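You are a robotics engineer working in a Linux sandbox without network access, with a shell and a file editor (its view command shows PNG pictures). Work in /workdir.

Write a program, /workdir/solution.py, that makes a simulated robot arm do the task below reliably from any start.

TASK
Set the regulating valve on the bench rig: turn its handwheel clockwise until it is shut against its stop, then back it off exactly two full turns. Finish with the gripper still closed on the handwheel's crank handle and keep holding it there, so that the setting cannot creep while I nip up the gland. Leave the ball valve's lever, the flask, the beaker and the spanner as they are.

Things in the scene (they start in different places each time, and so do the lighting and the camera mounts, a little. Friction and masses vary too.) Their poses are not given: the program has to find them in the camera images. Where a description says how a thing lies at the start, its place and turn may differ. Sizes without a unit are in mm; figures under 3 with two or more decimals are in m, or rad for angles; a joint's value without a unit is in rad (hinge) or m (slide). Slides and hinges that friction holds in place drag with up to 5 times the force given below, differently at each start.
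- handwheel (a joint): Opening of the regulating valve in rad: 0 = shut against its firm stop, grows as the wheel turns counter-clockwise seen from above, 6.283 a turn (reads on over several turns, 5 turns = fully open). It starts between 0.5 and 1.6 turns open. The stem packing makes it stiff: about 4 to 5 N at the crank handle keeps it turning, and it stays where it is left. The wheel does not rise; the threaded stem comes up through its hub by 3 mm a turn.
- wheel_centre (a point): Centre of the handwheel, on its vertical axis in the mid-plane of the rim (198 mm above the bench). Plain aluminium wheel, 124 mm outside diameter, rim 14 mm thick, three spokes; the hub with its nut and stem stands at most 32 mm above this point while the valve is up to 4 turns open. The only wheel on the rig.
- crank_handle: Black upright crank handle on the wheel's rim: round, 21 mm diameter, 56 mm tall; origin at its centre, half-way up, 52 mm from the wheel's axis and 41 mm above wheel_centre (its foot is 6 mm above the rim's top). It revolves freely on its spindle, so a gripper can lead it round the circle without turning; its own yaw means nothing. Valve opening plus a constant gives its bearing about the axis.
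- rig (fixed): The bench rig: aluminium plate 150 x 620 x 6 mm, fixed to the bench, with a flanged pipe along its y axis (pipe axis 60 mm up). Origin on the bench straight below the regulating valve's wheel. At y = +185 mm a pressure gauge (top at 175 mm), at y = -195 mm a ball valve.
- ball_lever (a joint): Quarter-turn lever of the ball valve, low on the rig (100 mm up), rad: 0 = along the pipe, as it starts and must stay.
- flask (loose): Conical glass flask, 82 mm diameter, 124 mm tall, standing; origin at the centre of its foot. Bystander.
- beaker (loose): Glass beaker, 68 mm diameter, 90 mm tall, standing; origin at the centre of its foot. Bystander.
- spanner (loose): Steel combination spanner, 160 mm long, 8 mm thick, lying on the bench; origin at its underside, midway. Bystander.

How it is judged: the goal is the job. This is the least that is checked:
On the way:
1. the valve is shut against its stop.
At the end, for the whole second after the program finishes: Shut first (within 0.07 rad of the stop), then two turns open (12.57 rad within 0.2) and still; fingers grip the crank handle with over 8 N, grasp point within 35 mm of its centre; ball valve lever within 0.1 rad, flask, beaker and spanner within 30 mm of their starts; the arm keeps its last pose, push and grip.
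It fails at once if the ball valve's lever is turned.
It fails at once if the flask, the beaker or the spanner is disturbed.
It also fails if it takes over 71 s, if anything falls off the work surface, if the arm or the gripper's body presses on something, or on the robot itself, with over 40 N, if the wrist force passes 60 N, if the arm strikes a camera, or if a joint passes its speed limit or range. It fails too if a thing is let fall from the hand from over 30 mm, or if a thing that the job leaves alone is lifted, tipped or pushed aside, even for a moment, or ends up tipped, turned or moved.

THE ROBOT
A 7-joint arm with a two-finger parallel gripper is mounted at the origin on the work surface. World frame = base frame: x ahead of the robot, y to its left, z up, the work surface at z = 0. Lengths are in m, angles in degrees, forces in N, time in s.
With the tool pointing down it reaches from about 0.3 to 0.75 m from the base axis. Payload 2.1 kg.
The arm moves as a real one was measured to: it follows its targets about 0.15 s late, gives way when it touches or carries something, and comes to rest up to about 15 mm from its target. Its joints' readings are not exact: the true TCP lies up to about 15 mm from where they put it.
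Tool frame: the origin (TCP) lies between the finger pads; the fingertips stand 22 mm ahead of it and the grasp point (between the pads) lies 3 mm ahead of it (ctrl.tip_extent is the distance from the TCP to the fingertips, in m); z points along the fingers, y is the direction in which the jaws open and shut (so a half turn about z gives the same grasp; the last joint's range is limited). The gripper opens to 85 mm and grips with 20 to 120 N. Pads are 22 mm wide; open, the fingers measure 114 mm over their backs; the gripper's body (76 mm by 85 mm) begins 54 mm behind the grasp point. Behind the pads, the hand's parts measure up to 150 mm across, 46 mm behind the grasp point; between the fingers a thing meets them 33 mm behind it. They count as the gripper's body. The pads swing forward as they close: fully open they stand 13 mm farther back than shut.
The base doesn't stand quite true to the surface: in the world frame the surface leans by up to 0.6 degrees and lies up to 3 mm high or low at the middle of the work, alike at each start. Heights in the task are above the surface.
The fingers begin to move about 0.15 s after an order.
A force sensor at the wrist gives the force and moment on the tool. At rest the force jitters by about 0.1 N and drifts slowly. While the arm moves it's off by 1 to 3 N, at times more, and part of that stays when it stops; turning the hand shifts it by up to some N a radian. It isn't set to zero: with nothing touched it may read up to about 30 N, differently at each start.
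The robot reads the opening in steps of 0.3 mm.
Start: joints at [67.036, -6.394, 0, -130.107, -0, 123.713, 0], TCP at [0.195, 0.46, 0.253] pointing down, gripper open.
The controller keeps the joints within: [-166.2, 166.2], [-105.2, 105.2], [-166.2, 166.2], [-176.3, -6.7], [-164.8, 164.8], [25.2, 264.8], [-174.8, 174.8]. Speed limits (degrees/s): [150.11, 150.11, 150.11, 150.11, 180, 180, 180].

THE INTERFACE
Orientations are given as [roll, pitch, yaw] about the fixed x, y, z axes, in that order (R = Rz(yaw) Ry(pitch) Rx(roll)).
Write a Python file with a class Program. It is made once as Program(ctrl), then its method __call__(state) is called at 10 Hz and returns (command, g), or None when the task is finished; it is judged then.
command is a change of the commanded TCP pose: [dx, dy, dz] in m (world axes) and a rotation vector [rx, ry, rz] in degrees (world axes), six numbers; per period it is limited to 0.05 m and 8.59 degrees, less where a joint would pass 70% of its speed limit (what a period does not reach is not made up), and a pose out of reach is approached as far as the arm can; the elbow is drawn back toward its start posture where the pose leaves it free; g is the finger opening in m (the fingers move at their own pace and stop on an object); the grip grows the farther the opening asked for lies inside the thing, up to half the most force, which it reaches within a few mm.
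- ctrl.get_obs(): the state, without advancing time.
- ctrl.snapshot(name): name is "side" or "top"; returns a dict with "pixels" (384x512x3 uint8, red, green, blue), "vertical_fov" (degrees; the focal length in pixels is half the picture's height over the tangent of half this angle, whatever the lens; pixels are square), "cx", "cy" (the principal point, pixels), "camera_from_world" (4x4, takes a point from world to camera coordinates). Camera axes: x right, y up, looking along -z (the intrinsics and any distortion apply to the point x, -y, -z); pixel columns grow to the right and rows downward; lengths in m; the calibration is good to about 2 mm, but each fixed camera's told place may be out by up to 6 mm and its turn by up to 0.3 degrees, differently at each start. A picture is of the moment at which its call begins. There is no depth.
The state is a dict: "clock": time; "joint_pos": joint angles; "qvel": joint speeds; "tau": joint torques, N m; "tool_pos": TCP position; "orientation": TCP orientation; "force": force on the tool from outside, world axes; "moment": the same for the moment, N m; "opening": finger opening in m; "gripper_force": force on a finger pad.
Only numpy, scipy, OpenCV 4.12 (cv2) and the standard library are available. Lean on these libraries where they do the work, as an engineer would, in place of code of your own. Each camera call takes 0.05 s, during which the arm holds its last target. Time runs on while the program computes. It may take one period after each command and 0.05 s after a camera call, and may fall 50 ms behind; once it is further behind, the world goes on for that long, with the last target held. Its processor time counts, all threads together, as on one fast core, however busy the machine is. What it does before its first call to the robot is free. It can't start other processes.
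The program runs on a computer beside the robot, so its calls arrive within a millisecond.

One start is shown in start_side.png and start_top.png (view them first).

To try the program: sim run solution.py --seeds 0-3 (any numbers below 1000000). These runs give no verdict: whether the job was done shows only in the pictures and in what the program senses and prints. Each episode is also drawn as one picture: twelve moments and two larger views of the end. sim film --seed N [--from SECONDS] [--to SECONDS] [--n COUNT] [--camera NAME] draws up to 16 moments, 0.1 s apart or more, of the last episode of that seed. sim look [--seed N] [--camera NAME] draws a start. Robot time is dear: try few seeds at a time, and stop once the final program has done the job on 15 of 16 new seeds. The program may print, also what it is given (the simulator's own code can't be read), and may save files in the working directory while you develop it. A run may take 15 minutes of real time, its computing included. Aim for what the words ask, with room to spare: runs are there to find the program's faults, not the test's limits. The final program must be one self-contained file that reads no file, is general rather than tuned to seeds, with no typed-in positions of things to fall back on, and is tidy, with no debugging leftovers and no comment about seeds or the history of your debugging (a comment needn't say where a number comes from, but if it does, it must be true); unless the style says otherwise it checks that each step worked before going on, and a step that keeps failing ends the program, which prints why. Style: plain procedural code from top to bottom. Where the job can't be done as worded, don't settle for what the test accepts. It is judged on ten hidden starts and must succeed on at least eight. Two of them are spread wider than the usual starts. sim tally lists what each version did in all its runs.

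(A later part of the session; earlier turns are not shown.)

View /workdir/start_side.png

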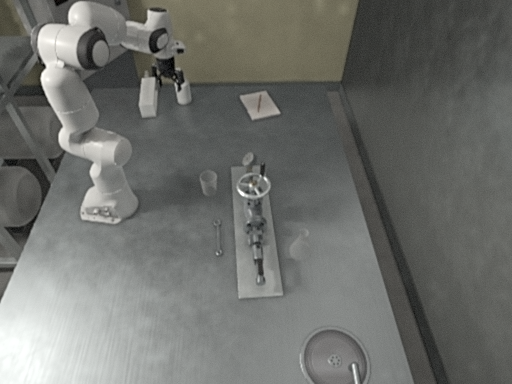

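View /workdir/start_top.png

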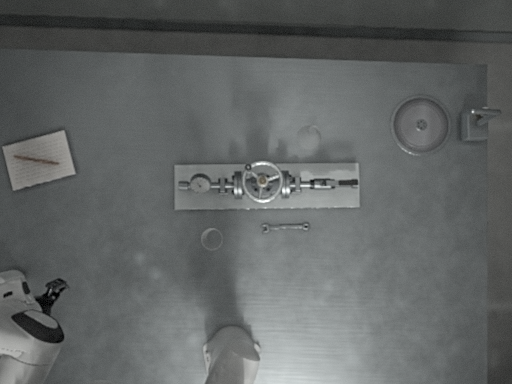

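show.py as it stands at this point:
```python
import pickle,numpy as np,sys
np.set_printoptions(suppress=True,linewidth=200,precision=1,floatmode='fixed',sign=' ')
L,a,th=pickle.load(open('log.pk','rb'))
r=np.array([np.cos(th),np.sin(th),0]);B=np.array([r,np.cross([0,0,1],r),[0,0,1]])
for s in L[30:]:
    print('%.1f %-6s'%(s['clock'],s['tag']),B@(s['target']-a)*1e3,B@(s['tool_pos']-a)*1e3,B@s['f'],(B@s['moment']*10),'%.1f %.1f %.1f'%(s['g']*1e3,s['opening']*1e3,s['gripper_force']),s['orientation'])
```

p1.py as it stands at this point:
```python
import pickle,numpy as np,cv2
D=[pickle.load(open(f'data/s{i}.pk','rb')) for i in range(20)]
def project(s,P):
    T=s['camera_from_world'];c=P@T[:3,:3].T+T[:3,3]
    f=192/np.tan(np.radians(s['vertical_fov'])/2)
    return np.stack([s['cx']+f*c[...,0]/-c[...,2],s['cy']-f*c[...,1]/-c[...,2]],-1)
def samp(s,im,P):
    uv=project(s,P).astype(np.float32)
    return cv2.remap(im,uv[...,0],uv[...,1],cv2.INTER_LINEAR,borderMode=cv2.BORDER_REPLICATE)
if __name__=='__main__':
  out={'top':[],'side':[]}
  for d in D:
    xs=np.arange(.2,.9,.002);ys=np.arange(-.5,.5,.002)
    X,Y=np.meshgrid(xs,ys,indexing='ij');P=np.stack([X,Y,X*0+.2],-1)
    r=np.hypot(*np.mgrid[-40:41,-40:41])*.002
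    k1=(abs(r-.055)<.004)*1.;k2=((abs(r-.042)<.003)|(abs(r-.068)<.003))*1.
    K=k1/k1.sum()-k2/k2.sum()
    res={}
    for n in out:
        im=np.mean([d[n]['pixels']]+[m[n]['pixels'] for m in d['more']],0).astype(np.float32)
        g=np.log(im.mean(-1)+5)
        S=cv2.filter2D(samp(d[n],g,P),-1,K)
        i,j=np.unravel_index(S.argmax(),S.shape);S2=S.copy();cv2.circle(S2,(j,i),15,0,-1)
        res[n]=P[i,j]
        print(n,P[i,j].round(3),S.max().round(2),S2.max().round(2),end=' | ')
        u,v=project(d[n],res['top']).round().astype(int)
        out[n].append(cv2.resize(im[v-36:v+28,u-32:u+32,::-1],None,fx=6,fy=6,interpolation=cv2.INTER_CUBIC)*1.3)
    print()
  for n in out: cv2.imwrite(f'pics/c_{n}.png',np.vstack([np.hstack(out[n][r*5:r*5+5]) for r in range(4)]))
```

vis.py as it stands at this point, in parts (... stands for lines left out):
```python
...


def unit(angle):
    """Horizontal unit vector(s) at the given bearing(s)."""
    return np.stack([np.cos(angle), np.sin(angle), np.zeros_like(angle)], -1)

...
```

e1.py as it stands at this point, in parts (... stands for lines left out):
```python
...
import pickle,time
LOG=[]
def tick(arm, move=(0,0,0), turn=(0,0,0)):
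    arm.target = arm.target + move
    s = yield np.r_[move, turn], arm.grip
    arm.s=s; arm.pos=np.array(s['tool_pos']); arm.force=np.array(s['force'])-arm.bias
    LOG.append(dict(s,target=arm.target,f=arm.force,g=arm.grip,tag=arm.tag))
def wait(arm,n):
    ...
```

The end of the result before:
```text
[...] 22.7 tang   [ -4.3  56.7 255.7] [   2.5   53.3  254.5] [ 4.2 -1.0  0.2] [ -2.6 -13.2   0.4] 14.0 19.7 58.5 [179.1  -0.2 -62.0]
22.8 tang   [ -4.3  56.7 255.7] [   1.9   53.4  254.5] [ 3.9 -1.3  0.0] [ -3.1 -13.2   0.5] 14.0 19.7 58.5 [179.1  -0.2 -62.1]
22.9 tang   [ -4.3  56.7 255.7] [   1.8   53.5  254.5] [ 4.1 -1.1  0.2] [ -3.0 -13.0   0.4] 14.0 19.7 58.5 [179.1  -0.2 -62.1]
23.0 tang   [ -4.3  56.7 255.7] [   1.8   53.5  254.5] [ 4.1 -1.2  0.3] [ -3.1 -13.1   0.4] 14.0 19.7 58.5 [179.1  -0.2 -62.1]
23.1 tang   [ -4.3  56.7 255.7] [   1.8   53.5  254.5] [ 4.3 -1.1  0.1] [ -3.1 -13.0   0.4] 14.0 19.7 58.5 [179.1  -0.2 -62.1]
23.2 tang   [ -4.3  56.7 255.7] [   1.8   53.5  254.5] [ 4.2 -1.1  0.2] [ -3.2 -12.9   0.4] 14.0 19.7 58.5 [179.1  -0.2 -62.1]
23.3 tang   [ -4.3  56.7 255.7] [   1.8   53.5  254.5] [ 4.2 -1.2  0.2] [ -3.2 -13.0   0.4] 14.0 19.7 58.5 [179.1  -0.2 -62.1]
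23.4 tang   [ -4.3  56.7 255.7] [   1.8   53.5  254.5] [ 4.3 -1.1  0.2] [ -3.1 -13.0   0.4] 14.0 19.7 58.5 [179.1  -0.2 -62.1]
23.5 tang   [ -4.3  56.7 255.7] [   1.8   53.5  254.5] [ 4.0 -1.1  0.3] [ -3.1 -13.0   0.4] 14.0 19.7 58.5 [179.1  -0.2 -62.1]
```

```bash
cd /workdir; cat > solution.py <<'E'
"""Shut the regulating valve, back it off two turns, and keep hold of its crank.

The cameras give the wheel's axis and the crank's bearing. Two grips at right
angles then centre the handle between the pads by feel. The arm, which is
springy, leads the handle round, and the wheel's angle is read from the TCP's track.

Steps that move the arm are generators that yield one command per period.
Units: m, rad, N and s; only the hand's yaw is in degrees.
"""
from types import SimpleNamespace

import cv2
import numpy as np
from scipy.optimize import least_squares

# The valve
WHEEL_Z = 0.198
RIM_R = 0.055               # to the middle of the rim's section
NUT_Z = 0.218
CRANK_R = 0.052
HANDLE_Z = 0.239
HANDLE_TOP = 0.267
HANDLE_D = 0.021
TURN = 2 * np.pi
FULL_TRAVEL = 5 * TURN
BACK_OFF = 2 * TURN

# The arm
PERIOD = 0.1
UP = np.array([0.0, 0.0, 1.0])
TRAVEL_Z = 0.33
GRIP_Z = 0.252              # TCP height: pads on the handle, palm clear of its top
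OPEN = 0.085
CLAMP = 0.012               # far enough inside the handle for the full grip
GIVE = 0.0003               # how far the target yields in a period, per N felt
CRANK_SPEED = 0.045
MAX_PUSH = 38.0             # at the crank
SEAT_PUSH = 13.0            # pressed on the stop, over and above the packing's drag
MAX_FORCE = 52.0
TOLERANCE = 0.04            # on the final setting


class StepFailed(Exception):
    """A step did not work; the message says why."""


def unit(angle):
    """Horizontal unit vector(s) at the given bearing(s)."""
    return np.stack([np.cos(angle), np.sin(angle), np.zeros_like(angle)], -1)


# ---------------------------------------------------------------- looking

def photograph(ctrl, name):
    """The mean of three pictures, as a log-brightness and a brass-colour layer."""
    shots = [ctrl.snapshot(name) for _ in range(3)]
    rgb = np.mean([shot["pixels"] for shot in shots], 0).astype(np.float32) + 8
    return dict(shots[0], grey=np.log(rgb.mean(-1)), brass=np.log(rgb[..., 0] / rgb[..., 2]))


def sample(view, layer, points):
    """A layer's values where a 2-D array of world points appears in it."""
    pose = view["camera_from_world"]
    p = points @ pose[:3, :3].T + pose[:3, 3]
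    focal = view[layer].shape[0] / 2 / np.tan(np.radians(view["vertical_fov"]) / 2)
    u = view["cx"] - focal * p[..., 0] / p[..., 2]
    v = view["cy"] + focal * p[..., 1] / p[..., 2]
    return cv2.remap(view[layer], u.astype(np.float32), v.astype(np.float32),
                     cv2.INTER_LINEAR, borderMode=cv2.BORDER_REPLICATE)


def level_grid(xs, ys, z):
    x, y = np.meshgrid(xs, ys, indexing="ij")
    return np.stack([x, y, np.full_like(x, z)], -1)


def fit_rim(view, near, span):
    """The axis within `span` of `near` round which a bright rim shows best, and its score."""
    shifts = np.arange(-span, span + 0.0005, 0.001)
    centres = level_grid(near[0] + shifts, near[1] + shifts, WHEEL_Z + 0.003).reshape(-1, 1, 3)
    rays = unit(np.linspace(0, TURN, 48, endpoint=False))
    inner, rim, outer = (sample(view, "grey", centres + (RIM_R + d) * rays)
                         for d in (-0.008, 0, 0.008))
    score = (np.tanh((rim - inner) / 0.15) + np.tanh((rim - outer) / 0.15)).mean(1) / 2
    return centres[score.argmax(), 0] * [1, 1, 0], score.max()


def find_wheel(top):
    """The wheel's axis and a score: the brass spot (the hub's nut) with a rim round it."""
    grid = level_grid(np.arange(0.15, 0.85, 0.003), np.arange(-0.6, 0.6, 0.003), NUT_Z)
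    brass = sample(top, "brass", grid)
    spot = cv2.GaussianBlur(brass, (0, 0), 2) - cv2.GaussianBlur(brass, (0, 0), 6)
    peaks = np.argwhere(spot == cv2.dilate(spot, np.ones((11, 11))))
    found = []
    for peak in sorted(map(tuple, peaks), key=lambda ij: -spot[ij])[:8]:
        axis, rim_score = fit_rim(top, grid[peak], 0.006)
        found.append((axis, rim_score + 4 * spot[peak]))
    return max(found, key=lambda candidate: candidate[1])


def find_crank(top, top_axis, side, side_axis):
    """The crank handle's bearing, and by how much it outscores any other bearing."""
    bearings = np.radians(np.arange(360.0))
    spots = CRANK_R * unit(bearings)[:, None]

    # From above it is a dark ring round the bright end of its spindle.
    cap = top_axis + spots + (HANDLE_TOP - 0.002) * UP
    rays = unit(np.linspace(0, TURN, 16, endpoint=False))
    middle, ring, beyond = (sample(top, "grey", cap + r * rays) for r in (0.001, 0.008, 0.014))
    score = (np.tanh((middle - ring) / 0.3) + np.tanh((beyond - ring) / 0.3)).mean(1)

    # From the side it is an upright bar, darker than what lies to its left and right.
    bar = side_axis + spots + np.outer(HANDLE_Z + np.linspace(-0.018, 0.018, 9), UP)
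    across = 0.015 * side["camera_from_world"][0, :3]
    left, dark, right = (sample(side, "grey", bar + k * across) for k in (-1, 0, 1))
    score += np.tanh((np.minimum(left, right) - dark) / 0.5).mean(1)

    best = score.argmax()
    return bearings[best], score[best] - np.roll(score, -best)[25:-25].max()


def locate(ctrl):
    """Where the wheel's axis stands, and the crank's bearing about it."""
    for _ in range(3):
        top, side = photograph(ctrl, "top"), photograph(ctrl, "side")
        axis, wheel_score = find_wheel(top)
        side_axis, _ = fit_rim(side, axis, 0.02)
        bearing, crank_margin = find_crank(top, axis, side, side_axis)
        if wheel_score > 0.55 and crank_margin > 0.2:
            return axis, bearing
    raise StepFailed(f"the wheel and its crank are not clear in the pictures "
                     f"(scores {wheel_score:.2f} and {crank_margin:.2f})")


# ---------------------------------------------------------------- moving

def tick(arm, move=(0.0, 0.0, 0.0), yaw=0.0):
    """Shift the target, let one period pass, and take the new readings."""
    arm.state = yield np.r_[move, 0.0, 0.0, yaw], arm.jaws
    arm.yaw += yaw
    arm.pos = np.array(arm.state["tool_pos"])
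    arm.force = arm.state["force"] - arm.zero


def zero_force(arm):
    """Take what the wrist reads, at rest and touching nothing, as no force."""
    readings = []
    for _ in range(3):
        yield from tick(arm)
        readings.append(arm.state["force"])
    arm.zero = np.mean(readings, 0)
    arm.force = arm.state["force"] - arm.zero


def glide(arm, goal, yaw, speed):
    """Move smoothly to about `goal`, turning the hand to `yaw`."""
    move, turn = goal - arm.pos, yaw - arm.yaw
    seconds = max(np.linalg.norm(move) / speed, abs(turn) / 54, 0.3)
    u = np.linspace(0, 1, int(np.ceil(seconds / PERIOD)) + 1)
    for share in np.diff(u * u * (3 - 2 * u)):
        yield from tick(arm, share * move, share * turn)
        if np.linalg.norm(arm.force) > 20:
            raise StepFailed("the hand ran into something")


def settle(arm, goal):
    """Take out what the arm's friction and sag leave of the way to `goal`."""
    for _ in range(2):
        yield from tick(arm)
    for _ in range(20):
        error = goal - arm.pos
        if np.linalg.norm(error) < 0.002:
            return
        yield from tick(arm, 0.25 * error)
    if np.linalg.norm(goal - arm.pos) > 0.008:
        raise StepFailed(f"the hand cannot get to {goal.round(3)}")


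def ease_off(arm):
    """Give way until the hand no longer pushes on anything."""
    for _ in range(25):
        yield from tick(arm, 1.5 * GIVE * arm.force)
        if np.linalg.norm(arm.force) < 1.5:
            return


# ---------------------------------------------------------------- taking hold

def holding(arm):
    """Whether the pads press on something of the handle's width."""
    return abs(arm.state["opening"] - HANDLE_D) < 0.003 and arm.state["gripper_force"] > 15


def lower_round_handle(arm, handle):
    """Bring the open hand down to `handle`; return the height it can work at."""
    for _ in range(40):
        error = handle - arm.pos
        if error[2] > -0.003:
            return handle[2]
        yield from tick(arm, np.r_[0.2 * error[:2], np.clip(0.25 * error[2], -0.005, -0.001)])
        if arm.force[2] > 5:
            if arm.pos[2] > handle[2] + 0.012:
                raise StepFailed("the hand met something on its way down to the handle")
            return arm.pos[2] + 0.015       # the palm has met the handle's top
    raise StepFailed("the hand does not get down to the handle")


def close_gently(arm):
    """Close the jaws slowly, letting the handle draw the hand to the middle."""
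    for arm.jaws in np.linspace(0.066, CLAMP, 19):
        yield from tick(arm, GIVE * arm.force)
    yield from tick(arm)
    yield from ease_off(arm)


def take_hold(arm, axis, bearing):
    """Grip the handle in the middle of the pads.

    A grip finds the handle only along the line on which the jaws close, so the
    hand turns a quarter turn and grips again, until two grips in a row are sound.
    """
    radial_yaw = (np.degrees(bearing) + 160) % 180 - 70
    yaws = radial_yaw, radial_yaw + (90 if radial_yaw < 20 else -90)
    handle = axis + CRANK_R * unit(bearing) + GRIP_Z * UP
    above = np.r_[handle[:2], TRAVEL_Z]

    yield from glide(arm, np.r_[arm.pos[:2], TRAVEL_Z], arm.yaw, 0.15)
    yield from glide(arm, above, yaws[0], 0.25)
    yield from settle(arm, above)
    yield from zero_force(arm)
    handle[2] = yield from lower_round_handle(arm, handle)

    last_was_sound = False
    for attempt in range(5):
        yield from glide(arm, handle, yaws[attempt % 2], 0.05)
        yield from settle(arm, handle)
        yield from zero_force(arm)
        yield from close_gently(arm)
        if holding(arm) and last_was_sound:
            return
        last_was_sound = holding(arm)
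        jaw_line = unit(np.radians(arm.yaw + 90))
        handle += jaw_line * (jaw_line @ (arm.pos - handle))
        arm.jaws = OPEN
        for _ in range(5):
            yield from tick(arm)
    raise StepFailed("no sound grip on the crank handle")


# ---------------------------------------------------------------- cranking

def follow_wheel(arm, wheel):
    """Add the TCP to the crank's track; refit the axis and the crank's angles to it."""
    wheel.track.append(arm.pos[:2])
    track = np.array(wheel.track)

    def misfit(axis):
        return np.r_[np.linalg.norm(track - axis, axis=1) - CRANK_R, 0.3 * (axis - wheel.guess)]

    wheel.axis = least_squares(misfit, wheel.axis).x
    x, y = (track - wheel.axis).T
    wheel.angles = np.unwrap(np.arctan2(y, x))


def lead_crank(arm, wheel, speed):
    """Lead the handle on for a period at `speed` (counter-clockwise is positive).

    The target runs ahead of the handle as if on a spring. The spring's stretch
    is turned with the wheel, so that it pulls along the tangent, and the target
    gives way to any force across the tangent. Returns the counter-clockwise push.
    """
    tangent = unit(wheel.angles[-1] + TURN / 4)
    turned = wheel.angles[-1] - wheel.angles[-2]
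    across = arm.force - tangent * (tangent @ arm.force)
    move = speed * PERIOD * tangent + turned * np.cross(UP, arm.stretch()) + GIVE * across
    yield from tick(arm, move)
    if not holding(arm):
        raise StepFailed("the crank handle slipped from the fingers")
    if np.linalg.norm(arm.force) > MAX_FORCE:
        raise StepFailed("too much force on the crank")
    follow_wheel(arm, wheel)
    return -tangent @ arm.force


def shut_valve(arm, wheel):
    """Turn clockwise until the wheel stands still under a push well above its drag."""
    drags, push, limit = [], 0.0, MAX_PUSH
    for _ in range(400):
        speed = np.clip(0.005 * (limit - push), 0, CRANK_SPEED)
        push = -(yield from lead_crank(arm, wheel, -speed))
        if wheel.angles[-2] - wheel.angles[-1] > 0.5 * CRANK_SPEED * PERIOD / CRANK_R:
            drags.append(push)
        if len(drags) >= 5:
            limit = min(np.median(drags) + SEAT_PUSH, MAX_PUSH)
        if push > limit - 3 and np.ptp(wheel.angles[-6:]) < 0.015:
            if len(drags) < 5:
                raise StepFailed(f"the wheel does not turn under {push:.0f} N")
            print(f"Shut after {(wheel.angles[0] - wheel.angles[-1]) / TURN:.2f} turns: "
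                  f"drag {np.median(drags):.1f} N, stop holds {push:.1f} N.")
            yield from ease_off(arm)
            follow_wheel(arm, wheel)
            return
    raise StepFailed("the wheel did not reach its stop")


def back_off(arm, wheel):
    """Open by BACK_OFF from the stop, where the wheel now stands, and stop pushing."""
    stop = len(wheel.track) - 1

    def remaining():
        return wheel.angles[stop] + BACK_OFF - wheel.angles[-1]

    for _ in range(3):
        way, push = np.sign(remaining()), 0.0
        for _ in range(300):
            if way * remaining() < 0.015:
                break
            speed = np.clip(1.5 * CRANK_R * way * remaining(), 0.006, CRANK_SPEED)
            speed = np.clip(0.005 * (MAX_PUSH - push), 0, speed)
            push = way * (yield from lead_crank(arm, wheel, way * speed))
            if push > MAX_PUSH - 3 and np.ptp(wheel.angles[-10:]) < 0.015:
                raise StepFailed("the wheel jams while opening")
        yield from ease_off(arm)
        for _ in range(5):
            yield from tick(arm)
        follow_wheel(arm, wheel)
        if not holding(arm):
            raise StepFailed("the crank handle slipped from the fingers")
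        if abs(remaining()) < TOLERANCE:
            print(f"Backed off {(BACK_OFF - remaining()) / TURN:.3f} turns; holding the crank.")
            return
    raise StepFailed(f"the setting stays {remaining():.2f} rad off")


# ---------------------------------------------------------------- the job

def set_valve(ctrl):
    state = ctrl.get_obs()
    pos = np.array(state["tool_pos"])
    arm = SimpleNamespace(state=state, pos=pos, target=pos, yaw=state["orientation"][2],
                          jaws=OPEN, zero=np.array(state["force"]), force=np.zeros(3))
    try:
        axis, bearing = locate(ctrl)
        yield from take_hold(arm, axis, bearing)
        axis = (arm.pos - CRANK_R * unit(bearing))[:2]
        wheel = SimpleNamespace(guess=axis, axis=axis, track=[arm.pos[:2]])
        follow_wheel(arm, wheel)
        yield from shut_valve(arm, wheel)
        yield from back_off(arm, wheel)
    except StepFailed as reason:
        print(f"Stopped: {reason}.")
        yield from ease_off(arm)


class Program:
    def __init__(self, ctrl):
        self.steps = set_valve(ctrl)
        self.started = False

    def __call__(self, state):
        reply, self.started = state if self.started else None, True
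        try:
            return self.steps.send(reply)
        except StopIteration:
            return None
E
python3 - <<'E'
s=open('/workdir/solution.py').read()
s=s.replace("np.cross(UP, arm.stretch())","np.cross(UP, arm.target - arm.pos)").replace("    arm.yaw += yaw\n","    arm.target = arm.target + move\n    arm.yaw += yaw\n").replace("FULL_TRAVEL = 5 * TURN\n","")
open('/workdir/solution.py','w').write(s)
E
cat > devtail.py <<'E'

import sys,pickle,time,os
LOG=[];EX={}
_tick=tick
def tick(arm,*a,**k):
    f=sys._getframe(1);tag=f.f_code.co_name
    if tag=='lead_crank': tag=f.f_back.f_code.co_name
    yield from _tick(arm,*a,**k)
    LOG.append(dict(arm.state,target=arm.target,f=arm.force,g=arm.jaws,tag=tag))
_fc=find_crank
def find_crank(t,a,s,b):
    r=_fc(t,a,s,b);EX.update(top=a,side=b,th=r[0],margin=r[1]);return r
_bo=back_off
def back_off(arm,wheel):
    EX['stop_img']={n:CT[0].snapshot(n) for n in('side','top')};EX['stop_pos']=arm.pos
    yield from _bo(arm,wheel)
    EX['end_img']={n:CT[0].snapshot(n) for n in('side','top')};EX['axis']=wheel.axis;EX['guess']=wheel.guess
CT=[]
_sv=set_valve
def set_valve(ctrl):
    CT.append(ctrl)
    yield from _sv(ctrl)
    os.makedirs('logs',exist_ok=True)
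    pickle.dump((LOG,EX),open('logs/%d.pk'%(time.time()*1e3),'wb'))
    out=[];last=None
    for s in LOG:
        if s['tag']!=last: out.append('%s@%.1f'%(s['tag'][:6],s['clock']));last=s['tag']
    print(' '.join(out))
    if 'axis' in EX:
        print('axis',EX['axis'].round(3),'-top',((EX['axis']-EX['top'][:2])*1e3).round(1),'-side',((EX['axis']-EX['side'][:2])*1e3).round(1),'-guess',((EX['axis']-EX['guess'])*1e3).round(1),'margin %.2f'%EX['margin'])
    T=[s for s in LOG if s['tag'] in('shut_valve','back_off')]
    if T:
        z=[s['tool_pos'][2]*1e3 for s in T];o=[s['opening']*1e3 for s in T]
        tilt=[np.hypot(s['orientation'][0]%360-180,s['orientation'][1]) for s in T]
        print('z %.1f..%.1f open %.1f..%.1f tilt %.1f endF %s grip %.0f'%(min(z),max(z),min(o),max(o),max(tilt),LOG[-1]['f'].round(1),LOG[-1]['gripper_force']))
E
cat solution.py devtail.py > dev.py; sim run dev.py --seeds 0-3
```

```text
seed 0: ran (45.4 s)
  peaks (forces smoothed over 0.04 s; joint_speed as a share of its limit): {'wrist_N': 18.19, 'joint_speed': 0.43}
  printed:
    Shut after 1.37 turns: drag 4.9 N, stop holds 17.9 N.
    Backed off 2.000 turns; holding the crank.
    glide@0.4 settle@3.9 zero_f@4.8 lower_@5.1 glide@6.8 settle@7.1 zero_f@7.3 close_@7.6 ease_o@9.6 take_h@10.1 glide@10.6 settle@12.3 zero_f@13.1 close_@13.4 ease_o@15.4 shut_v@15.9 ease_o@26.6 back_o@27.5 ease_o@42.9 back_o@43.6
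    axis [ 0.557 -0.197] -top [ -5.8 -10.4] -side [  3.2 -10.4] -guess [-1.8  0.3] margin 1.60
    z 253.3..254.7 open 19.7..19.7 tilt 1.1 endF [-1.2  0.7 -0.2] grip 60
seed 1: ran (46.4 s)
  peaks (forces smoothed over 0.04 s; joint_speed as a share of its limit): {'wrist_N': 17.76, 'joint_speed': 0.43}
  printed:
    Shut after 0.88 turns: drag 4.8 N, stop holds 17.7 N.
    Backed off 2.000 turns; holding the crank.
    glide@0.4 settle@2.8 zero_f@4.2 lower_@4.5 glide@6.3 settle@6.6 zero_f@6.8 close_@7.1 ease_o@9.1 take_h@9.5 glide@10.0 settle@11.7 zero_f@12.4 close_@12.7 ease_o@14.7 take_h@15.5 glide@16.0 settle@17.7 zero_f@17.9 close_@18.2 ease_o@20.2 shut_v@20.8 ease_o@27.9 back_o@28.6 ease_o@44.1 back_o@44.6
    axis [0.505 0.189] -top [ 11.1 -15.6] -side [ 6.1 -7.6] -guess [-2.  -3.6] margin 1.53
    z 251.7..252.8 open 19.7..19.7 tilt 1.3 endF [ 0.3 -0.5 -0.2] grip 59
seed 2: ran (42.9 s)
  peaks (forces smoothed over 0.04 s; joint_speed as a share of its limit): {'wrist_N': 18.37, 'joint_speed': 0.43}
  printed:
    Shut after 1.16 turns: drag 4.9 N, stop holds 18.5 N.
    Backed off 2.001 turns; holding the crank.
    glide@0.4 settle@3.5 zero_f@4.4 lower_@4.7 glide@6.4 settle@6.7 zero_f@6.9 close_@7.2 ease_o@9.2 take_h@9.4 glide@9.9 settle@11.6 zero_f@11.8 close_@12.1 ease_o@14.1 shut_v@14.2 ease_o@23.5 back_o@24.9 ease_o@40.5 back_o@41.1
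    axis [ 0.456 -0.105] -top [-3.3 -8.9] -side [ -3.3 -11.9] -guess [ 1.2 -2.8] margin 1.21
    z 251.4..252.7 open 19.7..19.7 tilt 1.4 endF [-1.1  0.3  0.2] grip 59
seed 3: ran (40.5 s)
  peaks (forces smoothed over 0.04 s; joint_speed as a share of its limit): {'wrist_N': 17.3, 'joint_speed': 0.43}
  printed:
    Shut after 0.64 turns: drag 4.9 N, stop holds 17.4 N.
    Backed off 1.999 turns; holding the crank.
    glide@0.4 settle@4.1 zero_f@5.0 lower_@5.3 glide@7.0 settle@7.3 zero_f@7.5 close_@7.8 ease_o@9.8 take_h@10.0 glide@10.5 settle@12.2 zero_f@12.6 close_@12.9 ease_o@14.9 shut_v@15.0 ease_o@20.4 back_o@22.0 ease_o@37.5 back_o@38.7
    axis [ 0.455 -0.205] -top [-0.6 -4.7] -side [-1.6 -4.7] -guess [ 1.4 -0.4] margin 2.12
    z 249.6..251.0 open 20.0..20.0 tilt 1.3 endF [-0.2  0.2  0.7] grip 60
seed 0 drawn, picture: /workdir/pics/film_25_0.png
seed 1 drawn, picture: /workdir/pics/film_25_1.png
seed 2 drawn, picture: /workdir/pics/film_25_2.png
seed 3 drawn, picture: /workdir/pics/film_25_3.png
4 run
```

View /workdir/pics/film_25_1.png

```bash
cd /workdir; cat > show.py <<'E'
import pickle,numpy as np,sys,glob
np.set_printoptions(suppress=True,linewidth=200,precision=1,floatmode='fixed',sign=' ')
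for f in sorted(glob.glob('logs/*.pk'))[::-1]:
    L,E=pickle.load(open(f,'rb'))
    if np.linalg.norm(E['top'][:2]-[float(sys.argv[1]),float(sys.argv[2])])<.025: break
a=np.r_[E.get('axis',E['top'][:2]),0]
for s in L:
    if not any(float(x.split('-')[0])<=s['clock']<=float(x.split('-')[1]) for x in sys.argv[3:]): continue
    d=s['tool_pos']-a;th=np.arctan2(d[1],d[0])
    r=np.array([np.cos(th),np.sin(th),0]);B=np.array([r,np.cross([0,0,1],r),[0,0,1]])
    print('%.1f %-6s th %.3f r %.1f z %.1f'%(s['clock'],s['tag'][:6],th,np.hypot(*d[:2])*1e3,d[2]*1e3),B@(s['target']-s['tool_pos'])*1e3,B@s['f'],'%.1f %.1f %.1f'%(s['g']*1e3,s['opening']*1e3,s['gripper_force']),s['orientation'])
E
python3 show.py .494 .205 8-9.7 13.2-15.6 19.4-22 26-30 43-46
cat > cmp.py <<'E'
import pickle,numpy as np,glob,cv2,sys
from p1 import project
out=[]
for f in sorted(glob.glob('logs/*.pk'))[-int(sys.argv[1]):]:
    L,E=pickle.load(open(f,'rb'))
    if 'end_img' not in E: continue
    u,v=project(E['end_img']['side'],E['side']+[0,0,.24]).round().astype(int)
    A,B=[cv2.resize(E[k]['side']['pixels'][v-36:v+24,u-30:u+30,::-1],None,fx=5,fy=5,interpolation=cv2.INTER_CUBIC) for k in('stop_img','end_img')]
    out.append(np.vstack([cv2.convertScaleAbs(A,alpha=1.4),cv2.convertScaleAbs(B,alpha=1.4),cv2.absdiff(A,B)*2]))
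while len(out)%4: out.append(out[0]*0)
cv2.imwrite('pics/cmp.png',np.hstack(out))
E
python3 cmp.py 4
```

View /workdir/pics/cmp.png

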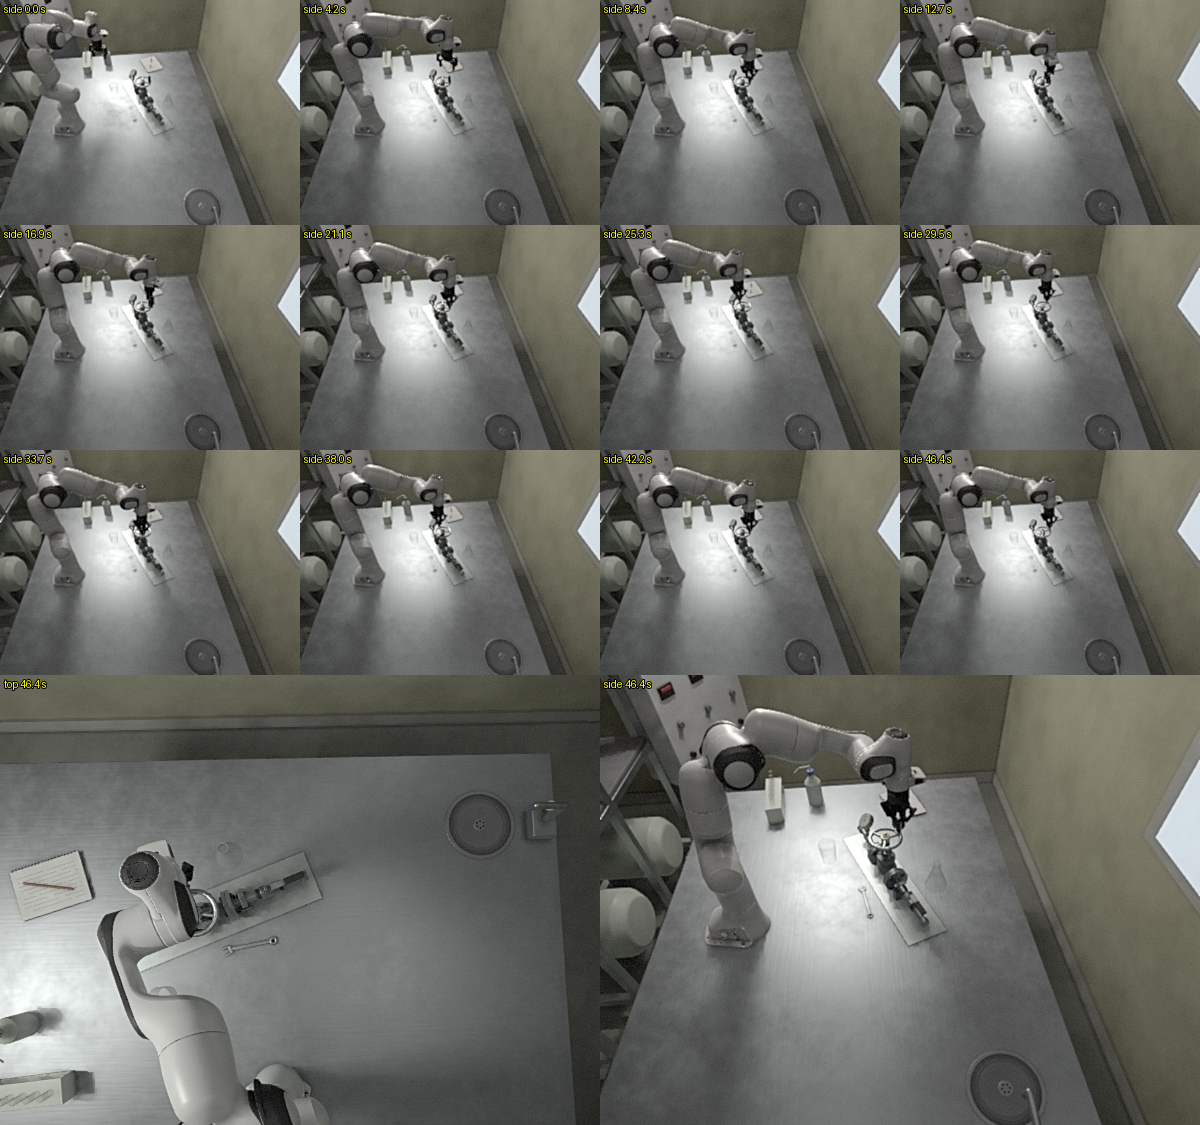

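```text
8.0 close_ th -0.284 r 42.6 z 252.7 [-4.1  1.7 -1.1] [ 3.5  0.3 -0.5] 39.0 42.0 1.3 [ 179.3    0.4   59.6]
8.1 close_ th -0.288 r 44.0 z 253.1 [-4.4  2.0 -1.7] [ 4.6  0.2 -1.6] 36.0 39.3 1.9 [ 179.2    0.3   59.5]
8.2 close_ th -0.295 r 45.4 z 253.4 [-4.4  2.3 -2.5] [ 5.6  0.7 -2.4] 33.0 36.3 2.3 [ 179.1    0.2   59.4]
8.3 close_ th -0.303 r 46.8 z 253.7 [-4.2  2.9 -3.5] [ 5.5  0.2 -1.9] 30.0 33.2 2.5 [ 178.9    0.1   59.4]
8.4 close_ th -0.307 r 48.3 z 253.7 [-4.0  3.1 -4.1] [ 5.5 -0.0 -1.7] 27.0 30.2 2.3 [178.8  -0.0  59.3]
8.5 close_ th -0.309 r 49.8 z 253.6 [-3.9  3.2 -4.5] [ 4.7 -0.3 -1.6] 24.0 27.1 2.0 [178.7  -0.1  59.3]
8.6 close_ th -0.305 r 51.3 z 253.2 [-4.0  2.9 -4.6] [ 3.3  0.0 -1.6] 21.0 24.1 1.6 [178.6  -0.2  59.3]
8.7 close_ th -0.298 r 52.8 z 252.8 [-4.5  2.6 -4.7] [ 3.3 -0.4 -1.4] 18.0 21.4 1.4 [178.6  -0.2  59.3]
8.8 close_ th -0.297 r 53.6 z 252.1 [-4.3  2.4 -4.4] [-0.7 -0.6  3.8] 15.0 18.6 33.2 [178.6  -0.2  59.3]
8.9 close_ th -0.296 r 53.6 z 252.1 [-4.5  2.2 -3.3] [-1.0 -2.3  7.1] 12.0 18.0 59.5 [178.6  -0.2  59.3]
9.0 close_ th -0.295 r 53.6 z 252.1 [-4.5  2.1 -3.3] [-0.1 -3.6  6.8] 12.0 18.0 59.1 [178.6  -0.2  59.3]
9.1 ease_o th -0.295 r 53.6 z 252.2 [-4.6  0.5 -0.2] [-0.5 -3.5  6.3] 12.0 18.0 59.1 [178.6  -0.3  59.3]
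9.2 ease_o th -0.296 r 53.7 z 252.2 [-4.8 -1.0  2.5] [-0.5 -1.9  3.6] 12.0 18.0 59.2 [178.6  -0.3  59.3]
9.3 ease_o th -0.297 r 53.7 z 252.3 [-5.1 -1.8  4.1] [-0.3 -0.8  1.4] 12.0 18.0 59.2 [178.6  -0.3  59.3]
9.4 ease_o th -0.298 r 53.7 z 252.4 [-5.2 -2.1  4.6] [-0.1 -0.4  0.1] 12.0 18.0 59.2 [178.6  -0.3  59.3]
9.5 take_h th -0.298 r 53.7 z 252.4 [-5.2 -2.1  4.6] [-0.1 -0.2 -0.3] 85.0 18.0 59.2 [178.6  -0.3  59.3]
9.6 take_h th -0.299 r 53.4 z 252.3 [-5.0 -2.1  4.8] [-0.5  0.1 -0.0] 85.0 24.1 0.0 [178.7  -0.2  59.3]
9.7 take_h th -0.298 r 53.2 z 252.5 [-4.8 -2.1  4.5] [-0.0 -0.1  0.3] 85.0 38.6 0.0 [178.7  -0.2  59.3]
13.2 close_ th -0.358 r 53.9 z 252.7 [-8.4 -3.1  3.2] [-0.1 -0.1 -0.0] 51.0 54.2 0.0 [-180.0   -1.0  -28.5]
13.3 close_ th -0.357 r 53.8 z 252.7 [-8.4 -3.2  3.2] [-0.1  0.2  0.0] 48.0 51.2 0.0 [-180.0   -1.0  -28.5]
13.4 close_ th -0.355 r 53.8 z 252.7 [-8.3 -3.2  3.2] [ 0.0 -0.0 -0.0] 45.0 48.1 0.0 [-180.0   -1.0  -28.5]
13.5 close_ th -0.353 r 53.7 z 252.7 [-8.2 -3.4  3.2] [-0.1  0.0  0.0] 42.0 45.1 0.0 [-180.0   -1.0  -28.5]
13.6 close_ th -0.359 r 53.4 z 252.8 [-7.9 -3.0  3.1] [-0.1 -1.9  0.8] 39.0 42.0 0.7 [180.0  -1.0 -28.5]
13.7 close_ th -0.380 r 53.3 z 253.4 [-7.8 -2.7  2.7] [ 0.1 -1.4 -0.4] 36.0 39.3 0.3 [179.9  -0.9 -28.6]
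13.8 close_ th -0.396 r 53.2 z 253.9 [-7.6 -2.3  2.1] [ 0.2 -1.7  0.1] 33.0 36.3 0.7 [179.9  -0.8 -28.7]
13.9 close_ th -0.411 r 53.0 z 254.1 [-7.4 -2.2  1.9] [-0.3 -1.9  0.9] 30.0 33.2 1.1 [179.8  -0.8 -28.7]
14.0 close_ th -0.424 r 53.0 z 254.2 [-7.3 -2.1  2.1] [-0.2 -2.4  0.9] 27.0 30.2 1.3 [179.7  -0.7 -28.8]
14.1 close_ th -0.437 r 52.9 z 254.3 [-7.3 -2.3  2.2] [-0.5 -2.4  0.9] 24.0 27.1 1.4 [179.7  -0.6 -28.8]
14.2 close_ th -0.451 r 52.8 z 254.4 [-7.4 -2.4  2.4] [-0.0 -2.4  0.9] 21.0 24.1 1.5 [179.6  -0.6 -28.9]
14.3 close_ th -0.465 r 52.7 z 254.6 [-7.2 -2.4  2.5] [-0.2 -2.5  0.4] 18.0 21.0 1.7 [179.6  -0.6 -28.9]
14.4 close_ th -0.469 r 52.6 z 254.8 [-7.2 -3.0  2.4] [ 1.6  1.7 -4.1] 15.0 19.7 58.9 [179.6  -0.6 -28.9]
14.5 close_ th -0.469 r 52.6 z 254.8 [-6.7 -2.5  1.2] [ 2.4  1.7 -2.3] 12.0 19.7 59.1 [179.6  -0.6 -28.9]
14.6 close_ th -0.469 r 52.6 z 254.8 [-6.7 -2.5  1.2] [ 2.8  1.5 -1.7] 12.0 19.7 59.1 [179.6  -0.6 -28.9]
14.7 ease_o th -0.469 r 52.6 z 254.8 [-5.4 -1.8  0.4] [ 2.7  1.8 -1.7] 12.0 19.7 59.1 [179.6  -0.6 -28.9]
14.8 ease_o th -0.469 r 52.6 z 254.7 [-4.2 -1.0 -0.3] [ 2.3  1.9 -1.8] 12.0 19.7 59.1 [179.6  -0.6 -28.9]
14.9 ease_o th -0.470 r 52.6 z 254.7 [-3.2 -0.1 -1.1] [ 2.2  2.0 -1.5] 12.0 19.7 59.1 [179.6  -0.6 -28.9]
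15.0 ease_o th -0.470 r 52.6 z 254.7 [-2.2  0.8 -1.8] [ 2.1  1.7 -0.4] 12.0 19.7 59.1 [179.6  -0.5 -28.9]
15.1 ease_o th -0.470 r 52.6 z 254.7 [-1.2  1.6 -1.9] [ 2.0  1.5  0.4] 12.0 19.7 59.2 [179.7  -0.5 -28.9]
15.2 ease_o th -0.470 r 52.6 z 254.6 [-0.4  2.2 -1.7] [ 1.9  1.6  0.7] 12.0 19.7 59.2 [179.7  -0.5 -28.9]
15.3 ease_o th -0.470 r 52.6 z 254.7 [ 0.5  2.9 -1.4] [ 1.2  1.3  0.7] 12.0 19.7 59.3 [179.7  -0.5 -28.9]
15.4 ease_o th -0.469 r 52.7 z 254.7 [ 1.0  3.5 -1.1] [ 0.6  0.6  1.0] 12.0 19.7 59.3 [179.7  -0.5 -28.9]
15.5 take_h th -0.468 r 52.7 z 254.7 [ 0.9  3.4 -1.2] [-0.0 -0.2  1.2] 85.0 19.7 59.4 [179.7  -0.5 -28.9]
15.6 take_h th -0.468 r 52.7 z 254.3 [ 1.0  3.4 -0.7] [-0.2 -0.3 -0.2] 85.0 25.4 0.0 [179.6  -0.5 -28.9]
19.4 close_ th -0.441 r 51.2 z 252.4 [ 2.4  1.0  0.2] [ 0.2 -0.3 -0.1] 30.0 33.2 0.0 [ 179.9    0.2   59.2]
19.5 close_ th -0.441 r 51.3 z 252.4 [ 2.5  0.9  0.1] [-0.0 -0.3  0.1] 27.0 30.2 0.0 [ 179.9    0.2   59.2]
19.6 close_ th -0.441 r 51.2 z 252.4 [ 2.5  0.8  0.2] [ 0.1 -0.3  0.1] 24.0 27.1 0.0 [ 179.9    0.2   59.2]
19.7 close_ th -0.442 r 51.3 z 252.4 [ 2.5  0.8  0.2] [ 0.1 -0.5  0.0] 21.0 24.1 0.0 [ 179.9    0.2   59.2]
19.8 close_ th -0.446 r 52.2 z 252.6 [ 1.6  0.9 -0.0] [-0.3  1.9 -3.3] 18.0 21.4 6.3 [ 179.8    0.1   59.2]
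19.9 close_ th -0.443 r 52.2 z 252.6 [ 1.5  1.3 -1.0] [-3.7 -2.9  2.2] 15.0 19.7 59.4 [ 179.8    0.1   59.2]
20.0 close_ th -0.443 r 52.2 z 252.6 [ 0.4  0.4 -0.4] [-3.5 -2.7  3.1] 12.0 19.7 59.5 [ 179.8    0.1   59.2]
20.1 close_ th -0.443 r 52.2 z 252.6 [ 0.4  0.4 -0.4] [-3.4 -2.9  2.7] 12.0 19.7 59.5 [ 179.8    0.1   59.2]
20.2 ease_o th -0.443 r 52.2 z 252.6 [-1.1 -0.9  0.8] [-3.4 -2.8  2.8] 12.0 19.7 59.5 [ 179.8    0.1   59.2]
20.3 ease_o th -0.443 r 52.2 z 252.6 [-2.7 -2.2  2.1] [-3.4 -2.9  2.3] 12.0 19.7 59.5 [ 179.8    0.1   59.2]
20.4 ease_o th -0.442 r 52.2 z 252.7 [-4.2 -3.5  3.1] [-3.0 -2.9  0.9] 12.0 19.7 59.4 [ 179.8    0.1   59.2]
20.5 ease_o th -0.444 r 52.1 z 252.7 [-5.5 -4.8  3.4] [-1.2 -1.2 -0.7] 12.0 19.7 59.2 [ 179.8    0.1   59.2]
20.6 ease_o th -0.445 r 52.1 z 252.7 [-5.9 -5.3  3.1] [ 0.0  0.1 -1.6] 12.0 19.7 59.2 [ 179.8    0.1   59.2]
20.7 ease_o th -0.445 r 52.1 z 252.7 [-5.9 -5.2  2.4] [ 0.7  0.4 -1.2] 12.0 19.7 59.2 [ 179.8    0.1   59.2]
20.8 shut_v th -0.446 r 52.0 z 252.7 [-6.0 -9.7  2.1] [ 0.9  0.7 -0.8] 12.0 19.7 59.1 [ 179.8    0.1   59.2]
20.9 shut_v th -0.452 r 52.0 z 252.6 [ -6.0 -13.9   1.9] [ 1.9  4.0 -1.8] 12.0 19.7 59.0 [ 179.9    0.1   59.2]
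21.0 shut_v th -0.482 r 52.1 z 252.6 [ -5.5 -17.0   1.4] [ 0.6  5.2 -0.9] 12.0 19.7 59.1 [ 179.9    0.2   59.3]
21.1 shut_v th -0.557 r 52.2 z 252.6 [ -4.9 -17.8   1.1] [-0.1  4.8 -0.6] 12.0 19.7 59.2 [ 179.9    0.3   59.3]
21.2 shut_v th -0.653 r 52.2 z 252.6 [ -4.8 -17.5   1.0] [-0.6  4.9 -1.5] 12.0 19.7 59.2 [ 180.0    0.4   59.3]
21.3 shut_v th -0.747 r 52.2 z 252.6 [ -5.1 -17.2   0.5] [ 0.5  4.8 -0.9] 12.0 19.7 59.3 [-180.0    0.5   59.3]
21.4 shut_v th -0.827 r 52.1 z 252.5 [ -5.2 -17.5   0.3] [ 1.4  4.1 -0.6] 12.0 19.7 59.3 [ 180.0    0.5   59.3]
21.5 shut_v th -0.906 r 52.1 z 252.5 [ -4.7 -17.9   0.1] [ 1.6  4.4 -0.8] 12.0 19.7 59.1 [ 179.9    0.4   59.3]
21.6 shut_v th -0.989 r 52.1 z 252.5 [ -4.1 -18.1  -0.1] [ 1.9  3.9 -0.5] 12.0 19.7 59.1 [ 179.9    0.4   59.3]
21.7 shut_v th -1.073 r 52.1 z 252.5 [ -3.4 -18.2  -0.2] [ 2.0  4.6  0.1] 12.0 19.7 59.2 [ 179.9    0.4   59.2]
21.8 shut_v th -1.158 r 52.1 z 252.4 [ -2.6 -18.3  -0.2] [ 1.7  5.0  0.1] 12.0 19.7 59.2 [ 179.9    0.4   59.2]
21.9 shut_v th -1.245 r 52.1 z 252.4 [ -2.0 -18.4  -0.1] [ 2.1  3.9 -0.1] 12.0 19.7 59.1 [ 179.9    0.5   59.2]
22.0 shut_v th -1.332 r 52.1 z 252.4 [ -1.2 -18.3  -0.1] [ 1.6  4.6 -0.6] 12.0 19.7 59.0 [ 179.9    0.5   59.2]
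26.0 shut_v th 1.353 r 52.3 z 252.3 [  0.8 -13.4   1.7] [-1.0  5.1  0.6] 12.0 19.7 59.3 [179.5  -0.4  60.2]
26.1 shut_v th 1.266 r 52.3 z 252.3 [  0.7 -13.4   1.8] [-0.9  4.2  0.3] 12.0 19.7 59.3 [179.5  -0.4  59.9]
26.2 shut_v th 1.181 r 52.2 z 252.4 [  0.6 -13.5   1.9] [-0.9  4.6 -0.0] 12.0 19.7 59.3 [179.5  -0.4  59.6]
26.3 shut_v th 1.096 r 52.2 z 252.4 [  0.6 -13.6   1.8] [-1.5  4.5  0.0] 12.0 19.7 59.3 [179.5  -0.4  59.4]
26.4 shut_v th 1.010 r 52.2 z 252.4 [  0.4 -13.7   1.8] [-1.7  4.9 -0.2] 12.0 19.7 59.3 [179.5  -0.4  59.3]
26.5 shut_v th 0.923 r 52.2 z 252.5 [  0.1 -13.7   1.7] [-1.1  4.8 -0.5] 12.0 19.7 59.2 [179.4  -0.4  59.3]
26.6 shut_v th 0.833 r 52.2 z 252.5 [  0.0 -13.6   1.5] [-0.8  5.2 -0.1] 12.0 19.7 59.2 [179.4  -0.4  59.3]
26.7 shut_v th 0.741 r 52.1 z 252.5 [  0.0 -13.4   1.4] [-1.5  5.2  0.3] 12.0 19.7 59.2 [179.3  -0.4  59.4]
26.8 shut_v th 0.649 r 52.1 z 252.6 [ -0.2 -13.2   1.5] [-1.6  4.8  0.7] 12.0 19.7 59.1 [179.3  -0.4  59.4]
26.9 shut_v th 0.558 r 52.1 z 252.6 [ -0.5 -13.0   1.6] [-0.9  5.2  1.0] 12.0 19.7 59.0 [179.2  -0.4  59.4]
27.0 shut_v th 0.469 r 52.0 z 252.6 [ -0.6 -12.9   1.9] [-0.3  4.8  0.3] 12.0 19.7 59.0 [179.2  -0.4  59.4]
27.1 shut_v th 0.379 r 52.0 z 252.7 [ -0.4 -12.8   1.9] [-0.7  4.6 -0.4] 12.0 19.7 58.9 [179.2  -0.4  59.4]
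27.2 shut_v th 0.343 r 52.0 z 252.7 [ -1.2 -15.4   1.8] [-0.9  8.2 -0.9] 12.0 19.7 59.2 [179.4  -0.6  59.4]
27.3 shut_v th 0.339 r 52.0 z 252.7 [ -2.0 -19.7   1.5] [-1.0 10.6 -1.2] 12.0 19.7 59.4 [179.5  -0.7  59.5]
27.4 shut_v th 0.334 r 52.0 z 252.7 [ -2.2 -23.1   1.2] [-0.9 13.5 -1.2] 12.0 19.7 59.7 [179.7  -0.9  59.6]
27.5 shut_v th 0.331 r 52.0 z 252.6 [ -2.5 -25.0   0.9] [-1.4 15.4 -0.9] 12.0 19.7 60.1 [179.9  -1.1  59.6]
27.6 shut_v th 0.329 r 52.0 z 252.6 [ -3.0 -26.1   0.6] [-1.3 16.6 -0.9] 12.0 19.7 60.4 [-179.9   -1.2   59.7]
27.7 shut_v th 0.328 r 52.0 z 252.6 [ -3.4 -26.7   0.4] [-1.3 17.2 -0.8] 12.0 19.7 60.6 [-179.8   -1.2   59.7]
27.8 shut_v th 0.327 r 52.0 z 252.6 [ -3.8 -27.0   0.1] [-1.4 17.7 -0.8] 12.0 19.7 60.7 [-179.8   -1.3   59.7]
27.9 ease_o th 0.327 r 52.0 z 252.6 [ -4.4 -19.0  -0.2] [-1.2 17.4 -0.7] 12.0 19.7 60.8 [-179.7   -1.3   59.7]
28.0 ease_o th 0.334 r 51.9 z 252.6 [ -5.0 -11.5  -0.5] [-0.8 12.5 -0.1] 12.0 19.7 60.7 [-179.7   -1.3   59.8]
28.1 ease_o th 0.342 r 51.9 z 252.5 [-5.4 -6.3 -0.5] [-0.2  7.0  0.4] 12.0 19.7 60.7 [-179.7   -1.3   59.8]
28.2 ease_o th 0.347 r 51.9 z 252.5 [-5.5 -3.3 -0.3] [-0.1  3.9  0.4] 12.0 19.7 60.7 [-179.8   -1.3   59.9]
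28.3 ease_o th 0.350 r 51.9 z 252.5 [-5.5 -1.7 -0.1] [ 0.1  1.8  0.8] 12.0 19.7 60.3 [-179.9   -1.2   60.1]
28.4 ease_o th 0.351 r 51.9 z 252.5 [-5.5 -0.9  0.2] [ 0.3  0.8  1.1] 12.0 19.7 60.1 [180.0  -1.1  60.2]
28.6 back_o th 0.353 r 51.9 z 252.5 [-5.3  3.3  0.6] [ 0.2 -0.2  1.6] 12.0 19.7 60.0 [179.9  -1.0  60.3]
28.7 back_o th 0.357 r 51.9 z 252.5 [-5.2  7.6  1.0] [ 0.2 -2.8  1.5] 12.0 19.7 59.9 [179.8  -0.9  60.5]
28.8 back_o th 0.364 r 51.9 z 252.5 [-5.1 11.8  1.5] [ 0.6 -4.7  2.4] 12.0 19.7 59.8 [179.6  -0.8  60.7]
28.9 back_o th 0.409 r 51.9 z 252.5 [-4.4 14.2  2.2] [-0.2 -5.3  2.4] 12.0 19.7 59.7 [179.6  -0.7  60.9]
29.0 back_o th 0.495 r 52.1 z 252.5 [-3.8 14.3  2.9] [-1.6 -5.0  2.4] 12.0 19.7 59.7 [179.6  -0.7  61.0]
29.1 back_o th 0.590 r 52.2 z 252.5 [-4.1 14.0  3.6] [-3.0 -4.8  0.6] 12.0 19.7 59.6 [179.6  -0.5  61.1]
29.2 back_o th 0.670 r 52.3 z 252.5 [-5.1 14.4  3.8] [-3.8 -4.5 -0.3] 12.0 19.7 59.6 [179.7  -0.3  61.1]
29.3 back_o th 0.734 r 52.3 z 252.5 [-6.3 15.6  3.7] [-3.9 -4.6 -0.5] 12.0 19.7 59.7 [179.8  -0.2  61.1]
29.4 back_o th 0.802 r 52.2 z 252.5 [-7.2 16.7  3.6] [-1.1 -4.5 -1.5] 12.0 19.7 59.6 [179.8  -0.2  61.1]
29.5 back_o th 0.886 r 52.2 z 252.4 [-7.0 17.0  3.2] [-0.1 -4.7 -2.3] 12.0 19.7 59.7 [179.9  -0.1  61.1]
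29.6 back_o th 0.977 r 52.2 z 252.4 [-6.7 16.8  2.6] [ 0.6 -5.4 -2.0] 12.0 19.7 59.8 [179.9  -0.0  61.2]
29.7 back_o th 1.066 r 52.1 z 252.3 [-6.4 16.7  2.0] [ 1.0 -5.1 -2.2] 12.0 19.7 59.9 [-180.0    0.0   61.2]
29.8 back_o th 1.151 r 52.1 z 252.2 [-6.0 16.8  1.4] [ 1.0 -4.6 -2.0] 12.0 19.7 60.0 [-179.9    0.1   61.2]
29.9 back_o th 1.235 r 52.1 z 252.2 [-5.5 16.9  0.9] [ 1.1 -4.9 -1.5] 12.0 19.7 60.2 [-179.9    0.2   61.2]
30.0 back_o th 1.313 r 52.1 z 252.1 [-5.1 17.3  0.5] [ 1.4 -5.2 -1.1] 12.0 19.7 60.2 [-179.9    0.2   61.3]
43.0 back_o th 0.152 r 51.9 z 252.7 [-0.9 10.6  1.9] [ 0.5 -5.2 -0.7] 12.0 19.7 59.1 [179.3  -0.4  61.2]
43.1 back_o th 0.194 r 51.9 z 252.7 [-0.9 10.0  1.7] [ 0.6 -4.5 -1.0] 12.0 19.7 59.1 [179.3  -0.4  61.2]
43.2 back_o th 0.225 r 51.9 z 252.7 [-0.8  9.6  1.4] [ 1.1 -4.3 -0.9] 12.0 19.7 59.1 [179.3  -0.4  61.2]
43.3 back_o th 0.249 r 51.9 z 252.7 [-0.5  9.3  1.2] [ 1.2 -4.2 -0.6] 12.0 19.7 59.1 [179.3  -0.4  61.2]
43.4 back_o th 0.269 r 51.9 z 252.7 [-0.2  9.1  1.0] [ 0.5 -4.8 -0.4] 12.0 19.7 59.1 [179.3  -0.4  61.1]
43.5 back_o th 0.286 r 51.9 z 252.7 [-0.1  8.9  0.9] [ 0.9 -4.7 -0.0] 12.0 19.7 59.1 [179.3  -0.4  61.1]
43.6 back_o th 0.299 r 51.9 z 252.7 [ 0.1  8.7  0.9] [ 0.6 -4.7 -0.2] 12.0 19.7 59.1 [179.3  -0.4  61.1]
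43.7 back_o th 0.311 r 51.9 z 252.7 [ 0.3  8.8  0.8] [ 0.3 -4.9 -0.2] 12.0 19.7 59.1 [179.3  -0.4  61.1]
43.8 back_o th 0.322 r 51.9 z 252.6 [ 0.4  8.8  0.8] [ 0.3 -4.8 -0.0] 12.0 19.7 59.1 [179.3  -0.5  61.1]
43.9 back_o th 0.333 r 51.9 z 252.6 [ 0.5  8.8  0.8] [ 0.1 -5.0 -0.0] 12.0 19.7 59.2 [179.3  -0.5  61.1]
44.0 back_o th 0.345 r 51.9 z 252.6 [ 0.5  8.8  0.7] [-0.1 -4.8  0.2] 12.0 19.7 59.2 [179.3  -0.5  61.1]
44.1 ease_o th 0.356 r 51.9 z 252.6 [ 0.5  6.0  0.9] [-0.0 -4.7  0.2] 12.0 19.7 59.2 [179.3  -0.5  61.1]
44.2 ease_o th 0.358 r 51.9 z 252.6 [ 0.5  3.9  0.9] [ 0.2 -4.3  0.2] 12.0 19.7 59.2 [179.3  -0.5  61.1]
44.3 ease_o th 0.357 r 51.9 z 252.6 [ 0.6  2.0  1.0] [ 0.0 -3.6  0.0] 12.0 19.7 59.2 [179.3  -0.5  61.1]
44.4 ease_o th 0.355 r 52.0 z 252.6 [ 0.6  0.5  1.0] [ 0.0 -2.2  0.0] 12.0 19.7 59.2 [179.3  -0.5  61.1]
44.5 ease_o th 0.353 r 52.0 z 252.6 [ 0.6 -0.4  1.0] [ 0.1 -1.1 -0.1] 12.0 19.7 59.2 [179.3  -0.5  61.1]
44.6 back_o th 0.353 r 52.0 z 252.6 [ 0.6 -0.4  1.1] [ 0.1 -0.5 -0.2] 12.0 19.7 59.2 [179.3  -0.5  61.1]
44.7 back_o th 0.353 r 52.0 z 252.6 [ 0.6 -0.4  1.1] [ 0.0 -0.6 -0.1] 12.0 19.7 59.2 [179.3  -0.5  61.1]
44.8 back_o th 0.353 r 52.0 z 252.6 [ 0.6 -0.4  1.1] [ 0.0 -0.5  0.0] 12.0 19.7 59.2 [179.3  -0.5  61.1]
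44.9 back_o th 0.353 r 52.0 z 252.6 [ 0.6 -0.4  1.1] [ 0.0 -0.6 -0.1] 12.0 19.7 59.2 [179.3  -0.5  61.1]
45.0 back_o th 0.353 r 52.0 z 252.6 [ 0.6 -0.4  1.1] [ 0.1 -0.6 -0.2] 12.0 19.7 59.2 [179.3  -0.5  61.1]
```

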